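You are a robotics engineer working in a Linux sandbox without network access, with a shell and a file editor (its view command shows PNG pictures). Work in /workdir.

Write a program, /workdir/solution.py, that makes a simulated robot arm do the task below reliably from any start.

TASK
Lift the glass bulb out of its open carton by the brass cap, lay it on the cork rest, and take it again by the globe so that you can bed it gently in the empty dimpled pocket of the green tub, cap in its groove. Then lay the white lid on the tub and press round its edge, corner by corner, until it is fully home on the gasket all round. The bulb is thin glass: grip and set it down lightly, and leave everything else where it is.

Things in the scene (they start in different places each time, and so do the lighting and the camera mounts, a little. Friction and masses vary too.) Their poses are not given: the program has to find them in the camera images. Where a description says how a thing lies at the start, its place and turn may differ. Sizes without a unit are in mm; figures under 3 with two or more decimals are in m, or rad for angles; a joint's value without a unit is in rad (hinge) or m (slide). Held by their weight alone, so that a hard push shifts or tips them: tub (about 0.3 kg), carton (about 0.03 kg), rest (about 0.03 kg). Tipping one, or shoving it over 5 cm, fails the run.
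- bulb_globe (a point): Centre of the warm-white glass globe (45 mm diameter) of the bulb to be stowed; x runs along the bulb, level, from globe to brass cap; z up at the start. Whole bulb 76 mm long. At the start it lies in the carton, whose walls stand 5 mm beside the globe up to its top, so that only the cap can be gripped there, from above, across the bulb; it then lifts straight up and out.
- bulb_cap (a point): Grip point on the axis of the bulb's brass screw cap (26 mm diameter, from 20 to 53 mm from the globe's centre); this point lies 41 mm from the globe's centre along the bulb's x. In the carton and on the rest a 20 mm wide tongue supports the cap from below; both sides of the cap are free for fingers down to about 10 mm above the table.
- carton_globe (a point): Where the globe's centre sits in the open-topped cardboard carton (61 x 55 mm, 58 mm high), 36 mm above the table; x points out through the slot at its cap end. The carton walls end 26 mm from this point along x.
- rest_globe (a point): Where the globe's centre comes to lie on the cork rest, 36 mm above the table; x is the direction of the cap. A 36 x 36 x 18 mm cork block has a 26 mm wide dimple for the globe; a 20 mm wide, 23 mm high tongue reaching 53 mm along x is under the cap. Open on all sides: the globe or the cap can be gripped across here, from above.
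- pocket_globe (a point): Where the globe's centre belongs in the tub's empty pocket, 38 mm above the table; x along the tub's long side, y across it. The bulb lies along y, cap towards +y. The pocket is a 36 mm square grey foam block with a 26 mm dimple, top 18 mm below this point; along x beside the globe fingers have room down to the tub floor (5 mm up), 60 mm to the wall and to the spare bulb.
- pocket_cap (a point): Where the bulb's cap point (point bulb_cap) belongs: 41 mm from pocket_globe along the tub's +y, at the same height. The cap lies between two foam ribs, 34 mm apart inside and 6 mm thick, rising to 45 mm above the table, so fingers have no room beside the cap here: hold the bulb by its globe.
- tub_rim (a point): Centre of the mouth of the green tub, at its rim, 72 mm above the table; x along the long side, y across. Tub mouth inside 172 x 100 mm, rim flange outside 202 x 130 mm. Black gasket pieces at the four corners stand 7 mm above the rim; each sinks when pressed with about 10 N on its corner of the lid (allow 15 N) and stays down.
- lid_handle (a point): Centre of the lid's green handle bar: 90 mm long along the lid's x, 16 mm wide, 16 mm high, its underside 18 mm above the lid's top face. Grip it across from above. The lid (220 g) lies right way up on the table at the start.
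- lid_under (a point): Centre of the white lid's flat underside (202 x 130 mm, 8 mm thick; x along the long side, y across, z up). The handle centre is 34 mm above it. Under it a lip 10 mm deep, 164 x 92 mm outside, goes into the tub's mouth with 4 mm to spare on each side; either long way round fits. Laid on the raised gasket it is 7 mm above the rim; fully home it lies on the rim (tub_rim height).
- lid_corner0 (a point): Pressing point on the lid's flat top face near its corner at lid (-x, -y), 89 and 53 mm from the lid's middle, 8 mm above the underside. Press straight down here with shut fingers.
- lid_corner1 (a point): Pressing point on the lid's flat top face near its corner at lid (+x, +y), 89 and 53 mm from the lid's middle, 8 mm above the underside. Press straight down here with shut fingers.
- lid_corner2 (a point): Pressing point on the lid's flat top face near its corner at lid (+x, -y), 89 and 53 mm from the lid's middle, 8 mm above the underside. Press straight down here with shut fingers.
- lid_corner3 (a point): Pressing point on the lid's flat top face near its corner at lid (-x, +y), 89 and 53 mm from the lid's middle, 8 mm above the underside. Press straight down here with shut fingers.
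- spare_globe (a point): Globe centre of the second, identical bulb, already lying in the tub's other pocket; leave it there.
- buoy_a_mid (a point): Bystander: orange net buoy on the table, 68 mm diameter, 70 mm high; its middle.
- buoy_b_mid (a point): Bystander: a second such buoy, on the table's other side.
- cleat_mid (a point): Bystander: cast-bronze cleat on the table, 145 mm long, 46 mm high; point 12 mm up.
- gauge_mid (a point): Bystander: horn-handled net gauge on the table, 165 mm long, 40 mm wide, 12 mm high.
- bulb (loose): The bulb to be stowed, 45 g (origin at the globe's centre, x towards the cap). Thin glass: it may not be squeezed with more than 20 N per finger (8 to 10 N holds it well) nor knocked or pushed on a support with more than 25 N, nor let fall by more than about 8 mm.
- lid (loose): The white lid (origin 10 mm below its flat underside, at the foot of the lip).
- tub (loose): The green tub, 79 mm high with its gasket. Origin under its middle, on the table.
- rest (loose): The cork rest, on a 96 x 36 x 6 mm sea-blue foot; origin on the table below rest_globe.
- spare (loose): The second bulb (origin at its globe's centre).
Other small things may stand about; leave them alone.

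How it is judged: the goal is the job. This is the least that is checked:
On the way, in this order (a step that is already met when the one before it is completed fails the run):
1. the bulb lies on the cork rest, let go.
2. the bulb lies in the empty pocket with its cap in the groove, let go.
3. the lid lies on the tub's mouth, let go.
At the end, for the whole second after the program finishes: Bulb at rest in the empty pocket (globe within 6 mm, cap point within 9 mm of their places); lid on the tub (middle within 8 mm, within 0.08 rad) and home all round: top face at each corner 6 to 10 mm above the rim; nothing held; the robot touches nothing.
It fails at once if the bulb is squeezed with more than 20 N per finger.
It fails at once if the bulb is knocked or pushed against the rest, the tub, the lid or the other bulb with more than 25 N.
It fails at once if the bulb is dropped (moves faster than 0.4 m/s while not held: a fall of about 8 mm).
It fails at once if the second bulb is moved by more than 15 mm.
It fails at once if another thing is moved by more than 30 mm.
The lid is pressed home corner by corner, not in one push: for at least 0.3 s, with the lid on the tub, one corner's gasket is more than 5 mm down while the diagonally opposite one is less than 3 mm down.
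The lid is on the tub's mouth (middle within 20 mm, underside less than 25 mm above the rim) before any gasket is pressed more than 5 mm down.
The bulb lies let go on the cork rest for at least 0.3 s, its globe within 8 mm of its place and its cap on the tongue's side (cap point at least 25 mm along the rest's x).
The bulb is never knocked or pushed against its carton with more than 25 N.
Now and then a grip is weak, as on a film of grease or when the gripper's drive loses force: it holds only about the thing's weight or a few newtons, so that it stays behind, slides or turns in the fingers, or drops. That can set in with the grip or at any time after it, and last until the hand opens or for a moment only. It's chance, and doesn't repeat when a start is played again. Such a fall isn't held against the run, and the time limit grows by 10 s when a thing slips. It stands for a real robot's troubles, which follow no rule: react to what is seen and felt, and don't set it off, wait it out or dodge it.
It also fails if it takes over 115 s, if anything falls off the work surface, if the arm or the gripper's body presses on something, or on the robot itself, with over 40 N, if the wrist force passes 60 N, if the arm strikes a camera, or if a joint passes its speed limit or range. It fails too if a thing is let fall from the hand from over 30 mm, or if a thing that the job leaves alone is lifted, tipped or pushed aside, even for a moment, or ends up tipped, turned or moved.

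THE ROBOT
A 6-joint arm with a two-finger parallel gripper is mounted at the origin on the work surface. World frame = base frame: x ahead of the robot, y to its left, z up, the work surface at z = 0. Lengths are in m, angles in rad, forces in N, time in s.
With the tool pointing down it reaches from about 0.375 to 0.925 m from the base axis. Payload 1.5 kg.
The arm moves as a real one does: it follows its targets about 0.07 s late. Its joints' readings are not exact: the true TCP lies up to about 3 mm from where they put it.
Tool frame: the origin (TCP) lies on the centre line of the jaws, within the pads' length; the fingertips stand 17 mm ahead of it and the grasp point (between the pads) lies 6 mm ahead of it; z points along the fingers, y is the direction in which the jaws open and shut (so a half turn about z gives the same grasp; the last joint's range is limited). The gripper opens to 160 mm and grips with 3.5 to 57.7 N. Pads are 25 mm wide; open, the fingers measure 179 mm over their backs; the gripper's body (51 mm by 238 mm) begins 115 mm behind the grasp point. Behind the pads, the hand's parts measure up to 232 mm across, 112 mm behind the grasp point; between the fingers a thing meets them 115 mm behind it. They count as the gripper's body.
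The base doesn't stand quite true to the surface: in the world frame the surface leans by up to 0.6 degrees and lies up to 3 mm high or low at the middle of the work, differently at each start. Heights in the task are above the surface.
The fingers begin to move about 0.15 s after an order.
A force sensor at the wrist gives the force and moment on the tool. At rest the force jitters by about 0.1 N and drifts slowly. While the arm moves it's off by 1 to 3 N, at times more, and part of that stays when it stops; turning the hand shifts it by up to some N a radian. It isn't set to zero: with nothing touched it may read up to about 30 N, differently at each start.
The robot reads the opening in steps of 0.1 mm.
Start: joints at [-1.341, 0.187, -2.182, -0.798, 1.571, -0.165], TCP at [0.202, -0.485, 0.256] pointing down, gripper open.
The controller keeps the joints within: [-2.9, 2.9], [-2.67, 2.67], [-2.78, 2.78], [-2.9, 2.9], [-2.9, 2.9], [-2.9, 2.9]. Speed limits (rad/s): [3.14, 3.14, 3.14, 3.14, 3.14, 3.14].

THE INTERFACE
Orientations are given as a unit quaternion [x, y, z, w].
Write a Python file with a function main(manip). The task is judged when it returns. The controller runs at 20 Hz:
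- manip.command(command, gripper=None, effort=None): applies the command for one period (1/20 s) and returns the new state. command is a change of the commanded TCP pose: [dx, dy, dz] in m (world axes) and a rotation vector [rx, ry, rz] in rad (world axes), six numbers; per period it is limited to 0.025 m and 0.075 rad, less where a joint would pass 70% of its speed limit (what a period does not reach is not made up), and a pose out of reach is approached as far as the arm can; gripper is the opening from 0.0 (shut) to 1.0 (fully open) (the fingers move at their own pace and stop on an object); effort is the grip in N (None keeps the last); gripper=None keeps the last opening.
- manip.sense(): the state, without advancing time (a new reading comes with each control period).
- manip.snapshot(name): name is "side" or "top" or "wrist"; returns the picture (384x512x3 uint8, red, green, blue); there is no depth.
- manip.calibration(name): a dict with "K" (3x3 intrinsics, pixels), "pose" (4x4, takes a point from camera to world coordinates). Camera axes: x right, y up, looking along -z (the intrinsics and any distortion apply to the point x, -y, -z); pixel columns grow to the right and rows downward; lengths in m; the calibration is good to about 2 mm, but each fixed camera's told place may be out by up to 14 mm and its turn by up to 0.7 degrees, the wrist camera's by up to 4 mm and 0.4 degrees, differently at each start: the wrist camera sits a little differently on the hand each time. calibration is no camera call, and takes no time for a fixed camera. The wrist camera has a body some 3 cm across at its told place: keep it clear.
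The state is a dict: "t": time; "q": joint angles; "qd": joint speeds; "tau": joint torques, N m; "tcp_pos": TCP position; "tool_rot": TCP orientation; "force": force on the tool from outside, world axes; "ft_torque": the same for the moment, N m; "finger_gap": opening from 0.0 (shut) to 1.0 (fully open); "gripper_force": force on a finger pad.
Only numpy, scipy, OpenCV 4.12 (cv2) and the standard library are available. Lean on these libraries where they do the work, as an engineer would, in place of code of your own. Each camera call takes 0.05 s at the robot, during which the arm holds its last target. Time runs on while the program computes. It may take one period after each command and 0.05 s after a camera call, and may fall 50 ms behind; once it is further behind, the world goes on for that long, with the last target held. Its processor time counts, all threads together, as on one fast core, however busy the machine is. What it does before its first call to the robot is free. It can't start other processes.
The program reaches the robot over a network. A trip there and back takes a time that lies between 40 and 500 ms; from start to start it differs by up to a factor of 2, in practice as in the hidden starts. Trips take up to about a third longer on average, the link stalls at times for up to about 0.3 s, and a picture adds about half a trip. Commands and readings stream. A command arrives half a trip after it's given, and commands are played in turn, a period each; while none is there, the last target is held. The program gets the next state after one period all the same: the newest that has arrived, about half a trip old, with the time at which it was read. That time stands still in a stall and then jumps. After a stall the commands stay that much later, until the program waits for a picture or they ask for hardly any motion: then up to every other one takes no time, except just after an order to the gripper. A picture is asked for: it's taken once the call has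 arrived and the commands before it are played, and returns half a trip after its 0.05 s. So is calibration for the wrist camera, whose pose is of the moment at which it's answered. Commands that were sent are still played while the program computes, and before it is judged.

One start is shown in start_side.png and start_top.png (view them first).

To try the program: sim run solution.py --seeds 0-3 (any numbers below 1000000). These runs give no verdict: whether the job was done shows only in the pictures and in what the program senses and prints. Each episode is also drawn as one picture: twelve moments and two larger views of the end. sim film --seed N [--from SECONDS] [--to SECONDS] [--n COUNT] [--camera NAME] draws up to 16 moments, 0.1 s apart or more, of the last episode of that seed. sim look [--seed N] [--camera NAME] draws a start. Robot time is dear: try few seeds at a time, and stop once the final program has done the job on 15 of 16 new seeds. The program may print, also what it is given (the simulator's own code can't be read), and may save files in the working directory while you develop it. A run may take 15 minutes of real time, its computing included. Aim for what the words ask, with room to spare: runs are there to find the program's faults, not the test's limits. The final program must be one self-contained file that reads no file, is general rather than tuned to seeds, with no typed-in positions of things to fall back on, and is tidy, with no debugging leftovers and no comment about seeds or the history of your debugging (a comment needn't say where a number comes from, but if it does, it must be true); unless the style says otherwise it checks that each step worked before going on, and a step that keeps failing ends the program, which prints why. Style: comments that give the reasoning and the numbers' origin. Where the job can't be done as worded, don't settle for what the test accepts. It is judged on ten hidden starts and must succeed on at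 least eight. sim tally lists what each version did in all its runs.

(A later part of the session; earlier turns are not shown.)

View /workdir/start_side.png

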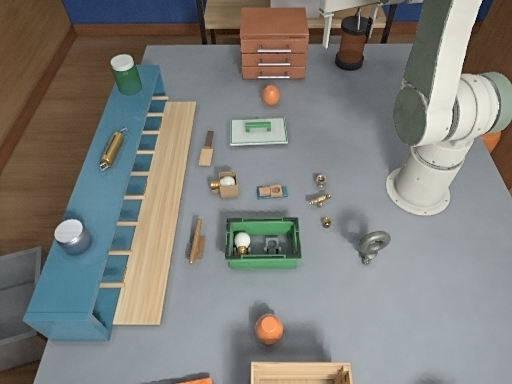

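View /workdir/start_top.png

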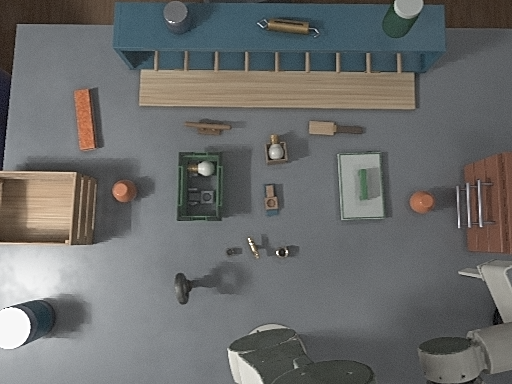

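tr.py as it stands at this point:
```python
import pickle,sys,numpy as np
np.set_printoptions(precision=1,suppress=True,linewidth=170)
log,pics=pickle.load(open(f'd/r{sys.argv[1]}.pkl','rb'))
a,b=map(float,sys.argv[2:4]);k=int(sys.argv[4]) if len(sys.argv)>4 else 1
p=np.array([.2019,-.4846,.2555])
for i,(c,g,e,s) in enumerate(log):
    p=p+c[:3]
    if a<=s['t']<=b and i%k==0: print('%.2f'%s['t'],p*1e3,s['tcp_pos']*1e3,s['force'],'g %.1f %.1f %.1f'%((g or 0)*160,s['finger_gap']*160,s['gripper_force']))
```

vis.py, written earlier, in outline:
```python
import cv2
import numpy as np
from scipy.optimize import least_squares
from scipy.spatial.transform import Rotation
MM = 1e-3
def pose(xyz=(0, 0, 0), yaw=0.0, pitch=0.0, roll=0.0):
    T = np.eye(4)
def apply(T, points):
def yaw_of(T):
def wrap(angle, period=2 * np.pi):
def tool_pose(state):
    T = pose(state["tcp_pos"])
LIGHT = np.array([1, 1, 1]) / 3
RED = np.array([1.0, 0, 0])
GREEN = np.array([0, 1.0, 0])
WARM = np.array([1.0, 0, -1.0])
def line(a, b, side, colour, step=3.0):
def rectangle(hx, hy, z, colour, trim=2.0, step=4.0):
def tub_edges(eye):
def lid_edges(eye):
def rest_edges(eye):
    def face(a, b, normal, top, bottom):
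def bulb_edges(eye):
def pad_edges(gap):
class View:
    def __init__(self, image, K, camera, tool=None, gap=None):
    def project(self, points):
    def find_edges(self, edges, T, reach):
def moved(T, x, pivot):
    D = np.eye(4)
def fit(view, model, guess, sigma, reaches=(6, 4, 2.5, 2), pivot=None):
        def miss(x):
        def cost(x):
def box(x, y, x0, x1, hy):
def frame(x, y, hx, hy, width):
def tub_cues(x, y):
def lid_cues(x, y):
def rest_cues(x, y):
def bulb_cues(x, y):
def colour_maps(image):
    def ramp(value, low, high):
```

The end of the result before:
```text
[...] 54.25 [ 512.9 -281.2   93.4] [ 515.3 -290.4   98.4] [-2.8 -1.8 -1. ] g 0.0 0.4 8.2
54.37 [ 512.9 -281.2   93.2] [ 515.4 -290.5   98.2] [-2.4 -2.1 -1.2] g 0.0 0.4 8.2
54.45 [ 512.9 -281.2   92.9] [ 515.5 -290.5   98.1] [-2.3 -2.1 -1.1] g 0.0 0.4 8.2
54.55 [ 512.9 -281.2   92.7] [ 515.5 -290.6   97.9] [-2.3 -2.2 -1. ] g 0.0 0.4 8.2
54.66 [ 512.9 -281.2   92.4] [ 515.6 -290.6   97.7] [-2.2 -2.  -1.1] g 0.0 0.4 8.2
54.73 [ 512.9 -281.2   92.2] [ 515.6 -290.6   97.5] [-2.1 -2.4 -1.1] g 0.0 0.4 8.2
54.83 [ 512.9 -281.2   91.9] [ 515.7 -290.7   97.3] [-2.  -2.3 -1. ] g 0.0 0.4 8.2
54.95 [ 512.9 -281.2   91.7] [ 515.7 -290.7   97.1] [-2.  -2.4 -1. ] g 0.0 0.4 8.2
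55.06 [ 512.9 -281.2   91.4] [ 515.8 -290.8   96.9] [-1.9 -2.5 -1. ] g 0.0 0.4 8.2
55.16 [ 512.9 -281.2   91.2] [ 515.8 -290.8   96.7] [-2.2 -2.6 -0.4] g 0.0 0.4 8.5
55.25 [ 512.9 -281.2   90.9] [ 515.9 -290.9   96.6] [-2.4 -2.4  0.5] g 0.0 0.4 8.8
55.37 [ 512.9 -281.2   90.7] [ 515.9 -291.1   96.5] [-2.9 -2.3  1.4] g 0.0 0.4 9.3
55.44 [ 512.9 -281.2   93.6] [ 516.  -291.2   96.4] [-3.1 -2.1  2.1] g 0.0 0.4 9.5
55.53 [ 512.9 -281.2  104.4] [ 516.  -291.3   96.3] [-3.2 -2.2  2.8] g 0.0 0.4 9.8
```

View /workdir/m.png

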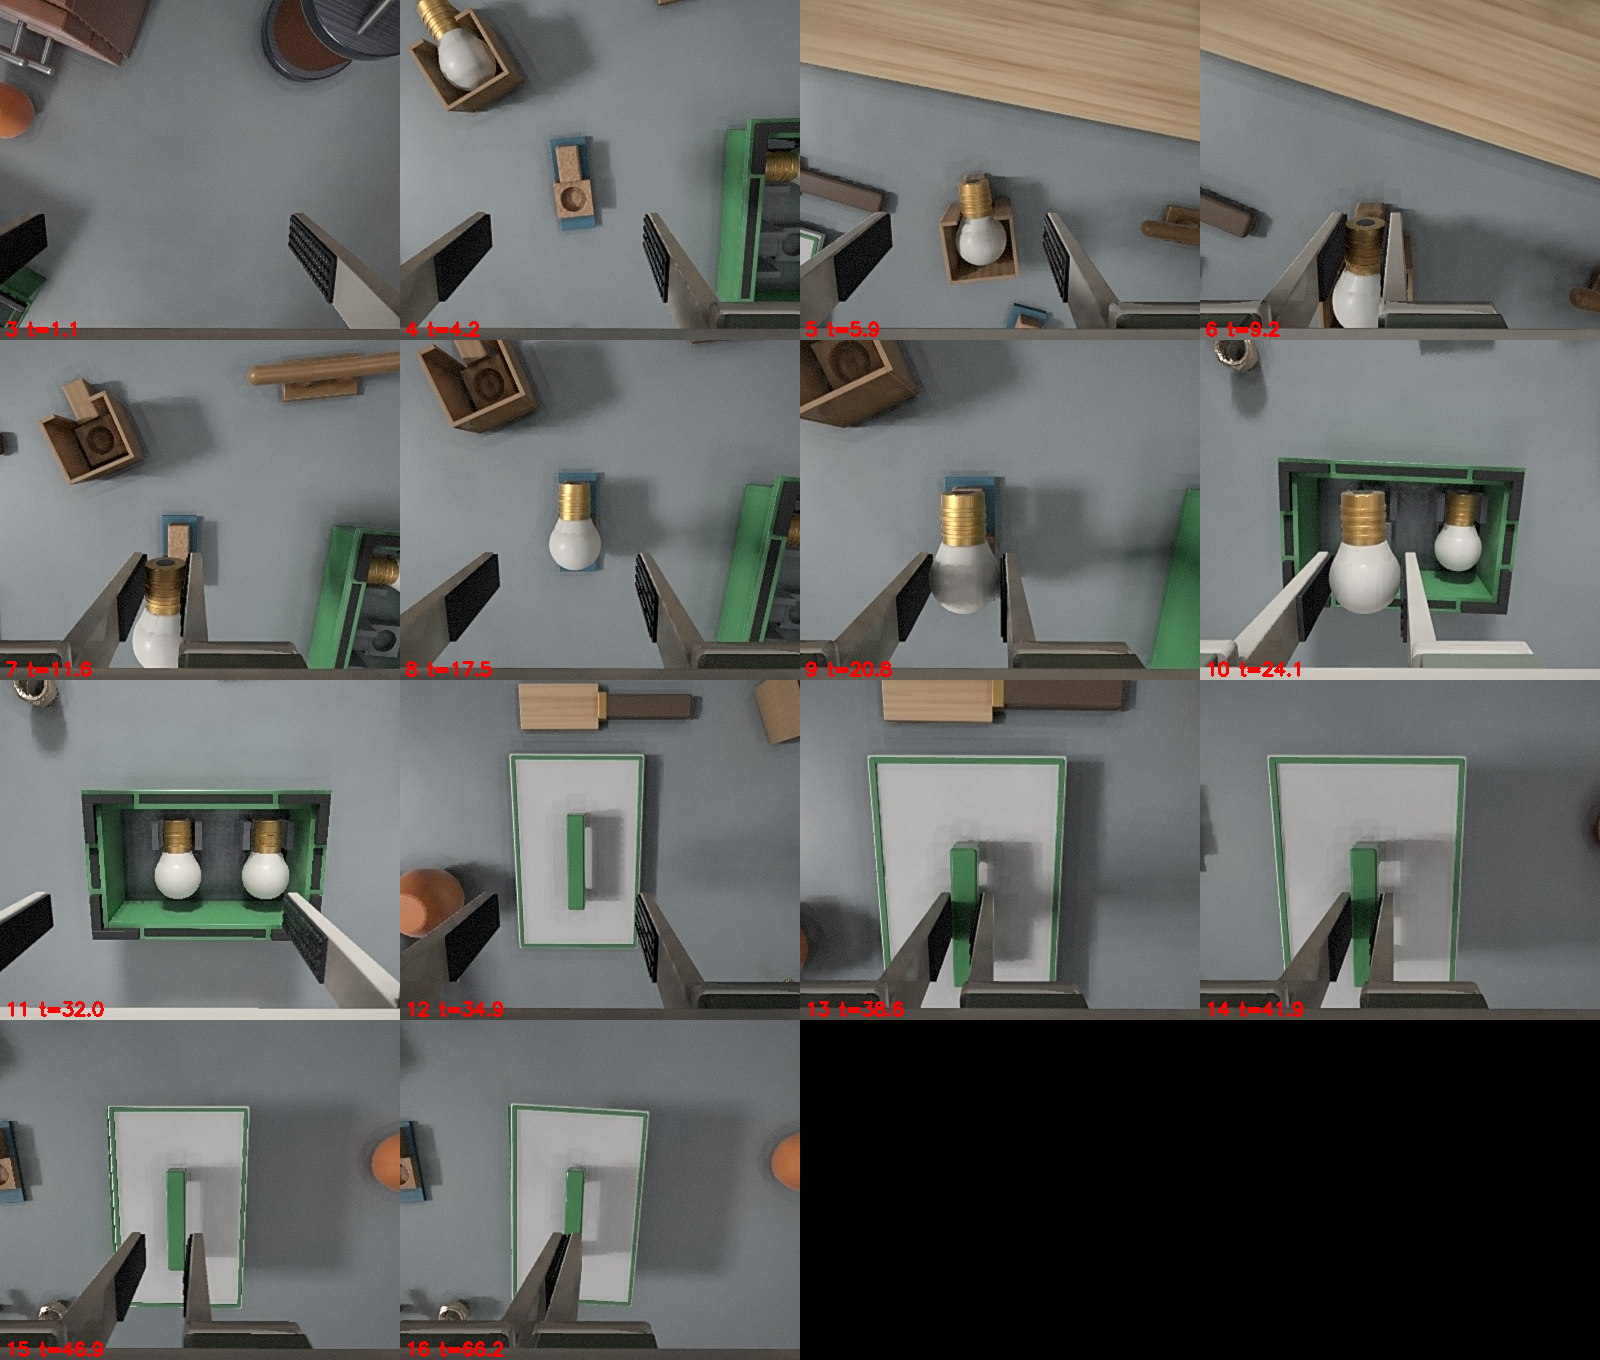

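```bash
cd /workdir; cat > k.py <<'E'
import pickle,numpy as np
from scipy.optimize import least_squares
np.set_printoptions(precision=4,suppress=True,linewidth=170)
log,pics=pickle.load(open('d/r0.pkl','rb'))
q=np.array([l[3]['q'] for l in log]);p=np.array([l[3]['tcp_pos'] for l in log]);t=np.array([l[3]['t'] for l in log]);qd=np.array([l[3]['qd'] for l in log])
print(q.min(0),q.max(0))
i=np.where(abs(qd).max(1)>1.9)[0]
for k in i[::2]: print(t[k],p[k],qd[k])
a2=q[:,1];a3=q[:,1]-q[:,2];a4=a3+q[:,3];print(a4.mean(),a4.std())
r=p[:,0]*np.cos(q[:,0])+p[:,1]*np.sin(q[:,0]);lat=-p[:,0]*np.sin(q[:,0])+p[:,1]*np.cos(q[:,0]);print(lat.mean(),lat.std())
def f(x): return np.r_[x[0]*np.sin(a2)+x[1]*np.sin(a3)+x[2]*np.sin(a4)+x[3]*np.cos(a4)-r, x[4]+x[0]*np.cos(a2)+x[1]*np.cos(a3)+x[2]*np.cos(a4)-x[3]*np.sin(a4)-p[:,2]]
s=least_squares(f,np.ones(5)*.3);print(s.x,s.fun.std())
E
python3 k.py; python3 tr.py 0 56.5 64.5 3
```

```text
[-1.3412 -0.0239 -2.7511 -1.8492  1.5668 -2.0978] [ 0.3676  0.8932 -1.8059 -0.7919  1.5751  0.479 ]
33.1 [ 0.4276 -0.0972  0.1526] [ 0.8475 -0.0321 -0.0428 -0.0097  0.0021  1.9492]
33.225 [ 0.4365 -0.0479  0.1533] [0.9664 0.0051 0.0688 0.0852 0.0078 2.1748]
33.2917 [ 0.4412 -0.0202  0.1536] [0.9707 0.0332 0.1714 0.1212 0.0013 2.1941]
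33.4 [0.4497 0.0246 0.1544] [ 0.9551  0.0933  0.296   0.2    -0.0008  2.1957]
33.525 [0.4592 0.0769 0.1548] [0.9271 0.1548 0.4322 0.2802 0.0004 2.1979]
33.6 [0.465  0.1087 0.155 ] [0.888  0.1881 0.5018 0.3141 0.0033 2.1245]
1.5695633246879697 0.005068465995344464
0.08629660124194241 0.0001566492265835425
[0.4205 0.3339 0.2065 0.2582 0.3396] 1.2301420600227404e-07
56.51 [ 340.1 -254.1  115.8] [ 445.4 -277.   115.4] [  0.1  -3.5 -18.4] g 0.0 0.4 0.0
56.63 [ 337.  -253.6  113.2] [ 404.9 -270.8  115.7] [ -1.3  -3.  -18.6] g 0.0 0.4 0.0
56.79 [ 337.  -253.6  106.8] [ 361.  -263.9  115.8] [ -1.7  -3.4 -18. ] g 0.0 0.4 0.0
56.94 [ 337.  -253.6  106.1] [ 339.1 -260.7  115.6] [ -1.4  -3.1 -18.2] g 0.0 0.4 0.0
57.11 [ 337.  -253.6  103.1] [ 338.1 -262.5  115.2] [  0.6  -3.  -16.1] g 0.0 0.4 0.0
57.25 [ 337.  -253.6   99.2] [ 335.6 -260.   105. ] [ -1.1  -3.  -19.7] g 0.0 0.4 0.0
57.42 [ 337.  -253.6   97. ] [ 336.7 -261.1  105.5] [ -0.5  -3.3 -17.7] g 0.0 0.4 0.0
57.57 [ 337.  -253.6   96.7] [ 336.3 -260.7  101.6] [ -0.8  -2.8 -16.1] g 0.0 0.4 1.6
57.70 [ 337.  -253.6   96.4] [ 336.5 -261.5   99. ] [-2.6 -2.4 -9. ] g 0.0 0.4 4.7
57.87 [ 337.  -253.6   96. ] [ 336.6 -261.6   97.5] [-2.7 -2.5 -9. ] g 0.0 0.4 4.5
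58.01 [ 337.  -253.6   95.6] [ 336.6 -261.6   97.4] [-3.2 -2.3 -9. ] g 0.0 0.4 4.5
58.16 [ 337.  -253.6   95.4] [ 336.6 -261.6   97. ] [-3.  -2.3 -9. ] g 0.0 0.4 4.5
58.31 [ 337.  -253.6   95. ] [ 336.5 -261.6   96.7] [-3.2 -2.1 -8.8] g 0.0 0.4 4.6
58.44 [ 337.  -253.6   94.6] [ 336.5 -261.7   96.4] [-3.2 -2.3 -8.6] g 0.0 0.4 4.7
58.60 [ 337.  -253.6   94.3] [ 336.5 -261.7   96. ] [-3.4 -2.1 -8.3] g 0.0 0.4 4.8
58.75 [ 337.  -253.6   93.9] [ 336.5 -261.7   95.7] [-3.6 -2.2 -8.1] g 0.0 0.4 4.9
58.90 [ 337.  -253.6   93.5] [ 336.5 -261.7   95.3] [-3.8 -2.1 -7.9] g 0.0 0.4 5.0
59.03 [ 337.  -253.6   93.2] [ 336.5 -261.8   95. ] [-3.6 -2.1 -7.7] g 0.0 0.4 5.1
59.21 [ 337.  -253.6   92.8] [ 336.4 -261.8   94.6] [-4.  -1.9 -7.5] g 0.0 0.4 5.3
59.36 [ 337.  -253.6   92.4] [ 336.6 -262.    94.4] [-3.5 -2.4 -7.4] g 0.0 0.4 5.4
59.52 [ 337.  -253.6   92. ] [ 336.6 -262.    94. ] [-3.8 -2.3 -7.2] g 0.0 0.4 5.5
59.65 [ 337.  -253.6   91.7] [ 336.8 -262.2   93.9] [-3.9 -2.4 -5.9] g 0.0 0.4 6.1
59.80 [ 337.  -253.6   91.3] [ 337.  -262.4   93.8] [-4.2 -1.9 -3.4] g 0.0 0.4 7.2
59.96 [ 337.  -253.6   90.9] [ 337.1 -262.7   93.7] [-4.8 -1.2 -1.1] g 0.0 0.4 8.4
60.11 [ 337.  -253.6   90.6] [ 337.3 -263.    93.7] [-5.3 -1.1  1. ] g 0.0 0.4 9.4
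60.26 [ 337.  -253.6   98.3] [ 337.4 -263.3   93.6] [-6.1 -1.2  2.5] g 0.0 0.4 10.3
60.42 [ 337.1 -253.6  114.1] [ 337.4 -263.8   93.5] [-6.3 -1.3  4.5] g 0.0 0.4 11.3
60.57 [ 338.5 -244.5  115.8] [ 335.7 -259.9   94.3] [  0.8  -3.3 -19.8] g 0.0 0.4 0.2
60.70 [ 343.  -215.7  115.8] [ 335.1 -259.2  109.2] [ -0.8  -3.5 -17. ] g 0.0 0.4 0.0
60.86 [ 348.7 -179.1  115.8] [ 337.9 -256.3  117.3] [ -0.4  -5.3 -18. ] g 0.0 0.4 0.0
61.01 [ 352.6 -154.3  115.8] [ 340.3 -229.9  115. ] [ -1.3  -4.6 -18.7] g 0.0 0.4 0.0
61.12 [ 353.5 -148.9  114.3] [ 344.6 -200.8  114.7] [  0.3  -3.6 -18.3] g 0.0 0.4 0.0
61.30 [ 353.5 -148.9  106.8] [ 350.  -163.8  114.5] [ -0.2  -1.3 -18.7] g 0.0 0.4 0.0
61.45 [ 353.5 -148.9  106.6] [ 352.6 -154.4  115.1] [ -0.7  -2.6 -17.9] g 0.0 0.4 0.0
61.61 [ 353.5 -148.9  104.3] [ 352.8 -155.4  107.1] [ -0.4  -3.3 -19.6] g 0.0 0.4 0.0
61.76 [ 353.5 -148.9  100.4] [ 352.5 -155.3  105.7] [ -0.6  -3.  -18. ] g 0.0 0.4 0.0
61.91 [ 353.5 -148.9   97.5] [ 353.3 -156.   105.4] [ -0.6  -3.1 -17.7] g 0.0 0.4 0.0
62.05 [ 353.5 -148.9   96.8] [ 352.9 -155.9  101.2] [ -3.   -1.7 -10.1] g 0.0 0.4 4.3
62.20 [ 353.5 -148.9   96.5] [ 352.9 -155.8   98. ] [-2.6 -1.5 -9.4] g 0.0 0.4 4.5
62.36 [ 353.5 -148.9   96.1] [ 352.9 -155.8   97.1] [ -2.6  -1.4 -10. ] g 0.0 0.4 4.1
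62.51 [ 353.5 -148.9   95.7] [ 352.9 -155.8   96.9] [-3.  -1.2 -9.4] g 0.0 0.4 4.4
62.65 [ 353.5 -148.9   95.4] [ 352.9 -155.7   96.6] [-3.4 -1.1 -9.1] g 0.0 0.4 4.4
62.81 [ 353.5 -148.9   95. ] [ 352.9 -155.7   96.2] [-3.3 -1.1 -9. ] g 0.0 0.4 4.5
62.96 [ 353.5 -148.9   94.6] [ 352.8 -155.7   95.9] [-3.4 -0.8 -8.7] g 0.0 0.4 4.7
63.08 [ 353.5 -148.9   94.3] [ 352.8 -155.7   95.6] [-3.5 -0.9 -8.5] g 0.0 0.4 4.8
63.23 [ 353.5 -148.9   93.9] [ 353.  -155.9   95.3] [-3.3 -1.4 -8.2] g 0.0 0.4 4.8
63.39 [ 353.5 -148.9   93.5] [ 353.  -155.9   95. ] [-3.5 -1.1 -8.2] g 0.0 0.4 5.0
63.56 [ 353.5 -148.9   93.2] [ 353.  -155.8   94.6] [-3.7 -0.8 -7.4] g 0.0 0.4 5.3
63.71 [ 353.5 -148.9   92.8] [ 353.2 -156.    94.4] [-3.6 -1.  -6.2] g 0.0 0.4 6.0
63.84 [ 353.5 -148.9   92.4] [ 353.5 -156.3   94.4] [-3.9 -0.6 -4.1] g 0.0 0.4 7.0
64.01 [ 353.5 -148.9   92. ] [ 353.8 -156.5   94.4] [-4.7 -0.4 -1.1] g 0.0 0.4 8.6
64.14 [ 353.5 -148.9   91.7] [ 354.1 -156.7   94.4] [-5.  -0.3  1.1] g 0.0 0.4 9.7
64.31 [ 353.5 -148.9   97. ] [ 354.3 -156.9   94.3] [-5.6  0.3  4.2] g 0.0 0.4 11.2
64.46 [ 353.5 -148.9  122.1] [ 354.6 -157.1   94.3] [-6.1  0.6  7. ] g 0.0 0.4 12.6
```

```bash
cd /workdir; python3 tr.py 0 7.2 8.6; echo; python3 tr.py 0 14.7 15.9 2; echo; python3 tr.py 0 29.1 30.2 2; python3 - <<'E'
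import pickle,cv2,numpy as np
log,pics=pickle.load(open('d/r0.pkl','rb'))
def z(i,x,y,w,h,k): return cv2.resize(pics[i][1][y:y+h,x:x+w,::-1],None,fx=k,fy=k,interpolation=cv2.INTER_CUBIC)
cv2.imwrite('m.png',np.vstack([np.hstack([z(6,160,195,130,140,4),z(7,160,195,130,140,4),z(8,165,115,130,140,4)]),np.hstack([z(9,160,140,130,140,4),z(10,160,140,130,140,4),z(5,170,150,130,140,4)])]))
print([(p[0],round(p[2]['t'],2)) for p in pics[:5]])
E
```

View /workdir/m.png

```text
7.21 [678.2  70.   43.4] [675.9  69.9  45. ] [ -1.   -2.9 -19. ] g 36.0 42.0 0.0
7.28 [678.2  70.   43.4] [676.7  70.   42.4] [ -1.3  -3.  -18.6] g 34.0 42.0 0.0
7.34 [678.2  70.   43.4] [677.4  69.9  42.3] [ -1.5  -2.8 -18.7] g 32.0 42.0 0.0
7.40 [678.2  70.   43.4] [678.3  69.9  43.1] [ -1.   -2.9 -17.8] g 30.0 42.0 0.0
7.45 [678.2  70.   43.4] [678.6  70.   43.5] [ -0.8  -2.8 -17.9] g 28.0 42.0 0.0
7.50 [678.2  70.   43.4] [678.5  69.9  43.5] [ -1.2  -3.  -18.2] g 26.0 42.0 0.0
7.54 [678.2  70.   43.4] [678.6  69.9  43.6] [ -1.   -2.9 -18.2] g 24.0 41.0 0.0
7.58 [678.2  70.   43.4] [678.7  69.9  43.8] [ -0.9  -2.8 -17.9] g 22.0 39.7 0.0
7.63 [678.2  70.   43.4] [678.7  69.9  43.8] [ -1.   -2.9 -18.2] g 20.0 37.8 0.0
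7.70 [678.2  70.   43.4] [678.6  69.9  43.8] [ -1.   -2.7 -18.3] g 0.0 35.3 0.0
7.75 [678.2  70.   43.4] [678.7  69.9  43.8] [ -1.2  -2.9 -18.3] g 0.0 33.4 0.0
7.79 [678.2  70.   43.4] [678.7  69.9  43.8] [ -1.1  -2.8 -18.1] g 0.0 31.6 0.0
7.85 [678.2  70.   43.4] [678.6  69.9  43.8] [ -1.1  -2.9 -18.2] g 0.0 29.3 0.0
7.91 [678.2  70.   43.4] [678.6  69.9  43.8] [ -1.1  -2.8 -18.2] g 0.0 27.1 0.0
7.94 [678.2  70.   43.4] [678.7  70.   43.8] [ -0.9  -2.7 -18.2] g 0.0 25.7 9.3
7.96 [678.2  70.   43.4] [678.7  70.   43.8] [ -0.9  -2.9 -18.1] g 0.0 25.7 9.0
8.01 [678.2  70.   43.4] [678.6  70.   43.8] [ -1.   -2.7 -18.1] g 0.0 25.7 9.0
8.11 [678.2  70.   43.5] [678.7  70.   43.8] [ -0.9  -2.7 -18.1] g 0.0 25.7 9.0
8.13 [678.2  70.   44.5] [678.7  70.   43.8] [ -1.   -2.8 -18.1] g 0.0 25.7 9.0
8.18 [678.2  70.   46.4] [678.7  70.   43.8] [ -1.   -2.9 -18.2] g 0.0 25.7 9.0
8.23 [678.2  70.   48.9] [678.7  70.   43.8] [ -1.   -2.7 -18. ] g 0.0 25.7 9.0
8.30 [678.2  70.   51.6] [678.6  70.   43.8] [ -0.9  -2.7 -18. ] g 0.0 25.7 9.0
8.35 [678.2  70.   53.7] [678.6  70.   43.8] [ -0.7  -2.7 -17.9] g 0.0 25.7 9.0
8.38 [678.2  70.   55. ] [678.6  70.   43.8] [ -0.8  -2.9 -18. ] g 0.0 25.7 9.0
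8.43 [678.2  70.   55.3] [678.4  70.   43.8] [ -0.6  -3.  -18.5] g 0.0 25.7 9.0
8.48 [678.2  70.   55.4] [677.8  69.9  44.3] [ -0.6  -3.1 -19.3] g 0.0 25.7 9.0
8.55 [678.2  70.   55.4] [677.2  70.   46.5] [ -0.9  -2.8 -19.7] g 0.0 25.7 9.0

14.81 [540.2  -7.2  43.1] [540.1  -7.2  43.6] [ -0.4  -3.2 -18.4] g 0.0 25.7 9.0
14.88 [540.2  -7.2  43. ] [540.1  -7.2  43.5] [ -0.4  -3.2 -18.2] g 0.0 25.7 9.0
15.00 [540.2  -7.2  42.8] [540.2  -7.3  43.4] [ -0.3  -3.1 -17.9] g 0.0 25.7 9.0
15.10 [540.2  -7.2  42.7] [540.3  -7.3  43.2] [ -0.6  -3.1 -17.7] g 0.0 25.7 9.0
15.19 [540.2  -7.2  42.5] [540.3  -7.3  43.1] [ -0.4  -3.3 -17.7] g 0.0 25.7 9.0
15.29 [540.2  -7.2  42.4] [540.4  -7.3  43. ] [ -0.4  -3.4 -17.2] g 0.0 25.7 9.0
15.40 [540.2  -7.2  42.7] [540.4  -7.3  42.9] [ -0.3  -3.2 -17. ] g 42.0 25.7 9.0
15.48 [540.2  -7.2  42.7] [540.4  -7.3  42.8] [ -0.2  -3.3 -16.8] g 42.0 25.7 9.0
15.59 [540.2  -7.2  42.7] [540.5  -7.3  42.6] [ -0.8  -3.1 -15.2] g 42.0 25.7 9.0
15.70 [540.2  -7.2  42.7] [540.5  -7.3  42.7] [ -0.6  -3.2 -15.5] g 42.0 25.7 9.0
15.78 [540.2  -7.2  43.1] [540.2  -7.2  42.4] [ -0.6  -3.  -17.8] g 42.0 30.1 0.0
15.88 [540.2  -7.2  49.8] [540.2  -7.2  42.4] [ -0.3  -3.  -17.8] g 42.0 40.3 0.0

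29.18 [ 405.  -217.6   42.1] [ 405.  -217.6   42.6] [ -2.5  -3.  -18.3] g 0.0 44.4 9.0
29.27 [ 405.  -217.6   41.9] [ 405.  -217.6   42.5] [ -2.3  -3.  -18.5] g 0.0 44.4 9.0
29.38 [ 405.  -217.6   41.8] [ 405.  -217.6   42.3] [ -2.4  -2.8 -17.8] g 0.0 44.4 9.0
29.45 [ 405.  -217.6   41.6] [ 405.  -217.6   42.3] [ -2.4  -2.6 -17.6] g 0.0 44.4 9.0
29.57 [ 405.  -217.6   41.9] [ 405.1 -217.5   42.1] [ -2.8  -2.4 -16.7] g 0.0 44.4 9.0
29.68 [ 405.  -217.6   41.9] [ 405.1 -217.5   42. ] [ -3.1  -2.  -15.7] g 60.0 44.4 9.0
29.77 [ 405.  -217.6   41.9] [ 405.2 -217.5   41.9] [ -3.2  -1.7 -15.2] g 60.0 44.4 9.0
29.88 [ 405.  -217.6   41.9] [ 405.2 -217.5   41.8] [ -3.2  -1.9 -14.7] g 60.0 44.4 9.0
29.97 [ 405.  -217.6   41.9] [ 405.2 -217.5   41.8] [ -3.2  -1.8 -14.6] g 60.0 44.4 9.0
30.07 [ 405.  -217.6   43.7] [ 404.8 -217.7   41.5] [ -2.3  -3.3 -18.4] g 60.0 52.7 0.0
30.15 [ 405.  -217.6   53.4] [ 404.9 -217.6   41.6] [ -2.3  -2.8 -18. ] g 60.0 58.4 0.0
[('cal_wrist', 0.17), ('cal_top', 0.17), ('top', 0.54), ('wrist', 1.07), ('wrist', 4.21)]
```

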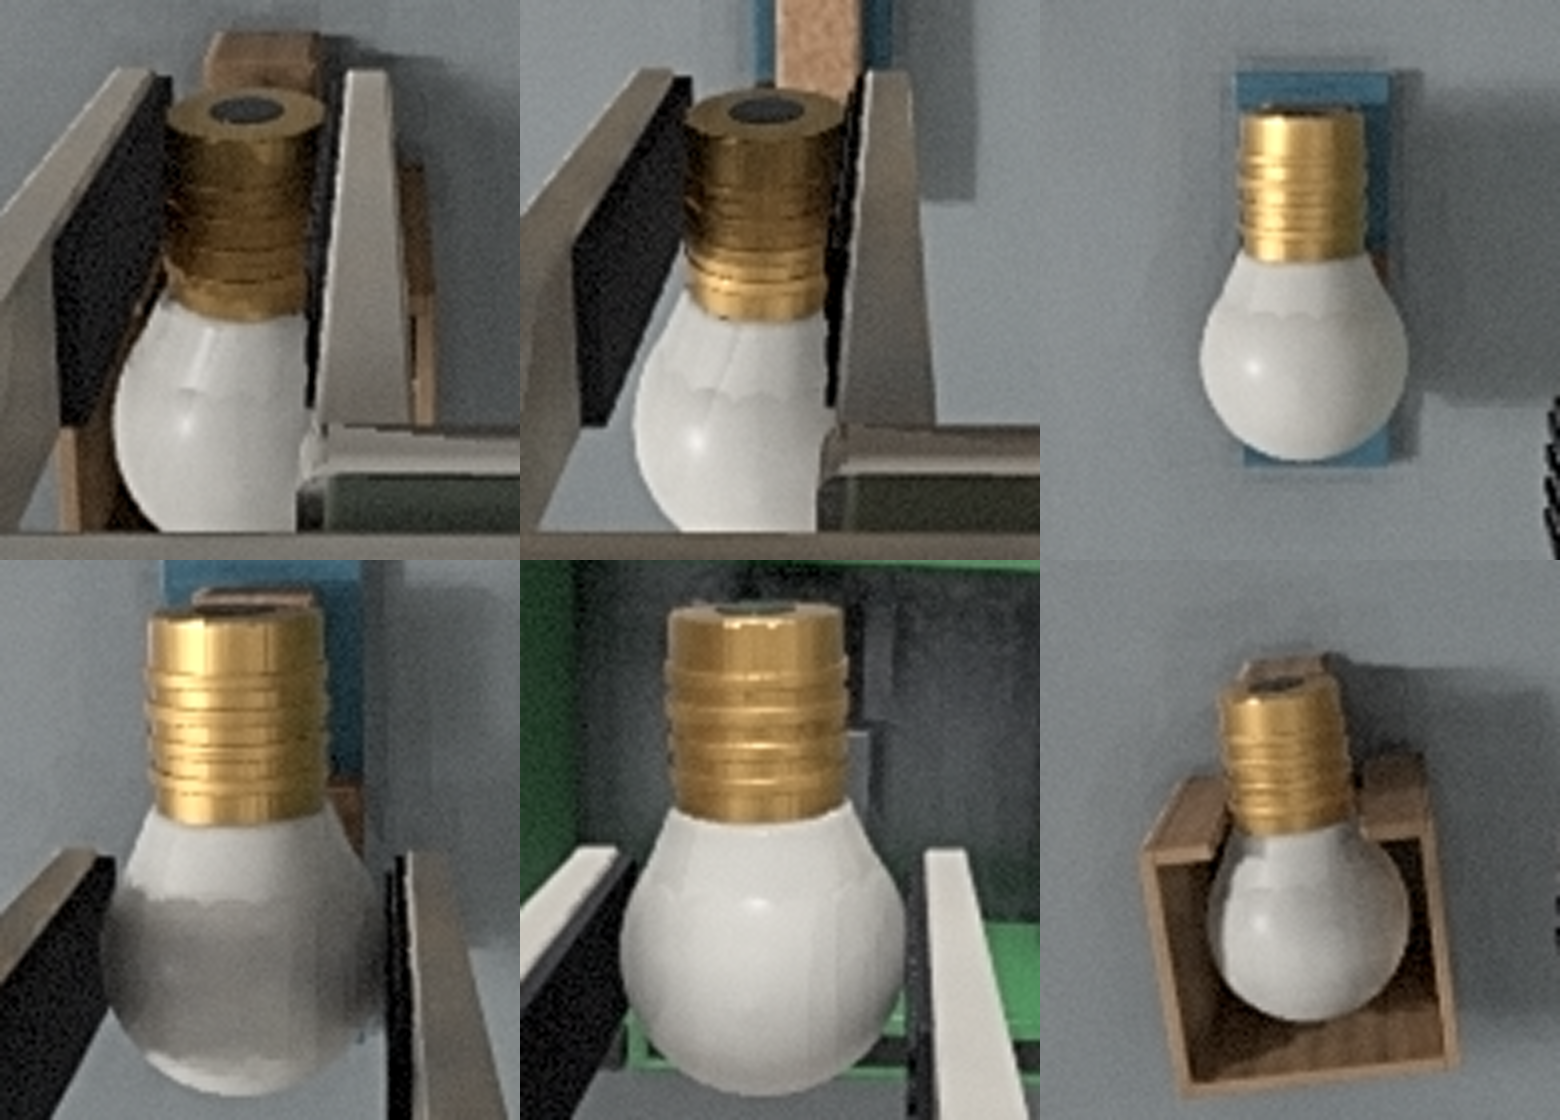

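```bash
cd /workdir; python3 - <<'E'
import pickle,cv2,numpy as np
np.set_printoptions(precision=3,suppress=True)
log,pics=pickle.load(open('d/e2.pkl','rb'))
cv2.imwrite('m.png',np.hstack([cv2.resize(pics[0][1][140:290,412:512,::-1],None,fx=5,fy=5),cv2.resize(pics[1][1][0:150,220:320,::-1],None,fx=5,fy=5),cv2.resize(pics[0][1][140:290,0:100,::-1],None,fx=5,fy=5)]))
from vis import *
import glob
c=pics[0][2];out=[]
for f in sorted(glob.glob('tops/*.png')):
    v=View(cv2.imread(f)[...,::-1],c['K'],c['pose']);Y=lambda n,p=2*np.pi:np.arange(n)*p/n
    out.append(np.r_[search(v,tub_cues,.145,.072,(.56,0),(.24,.5),.006,Y(48))[1],search(v,lid_cues,.145,.018,(.56,0),(.24,.5),.006,Y(24,np.pi))[1]])
out=np.array(out);out[:,2]=wrap(out[:,2]);print(out.min(0),out.max(0))
E
```

View /workdir/m.png

```text
[ 0.368 -0.342 -0.131  0.398 -0.348  0.   ] [0.62  0.348 0.262 0.608 0.324 3.011]
```

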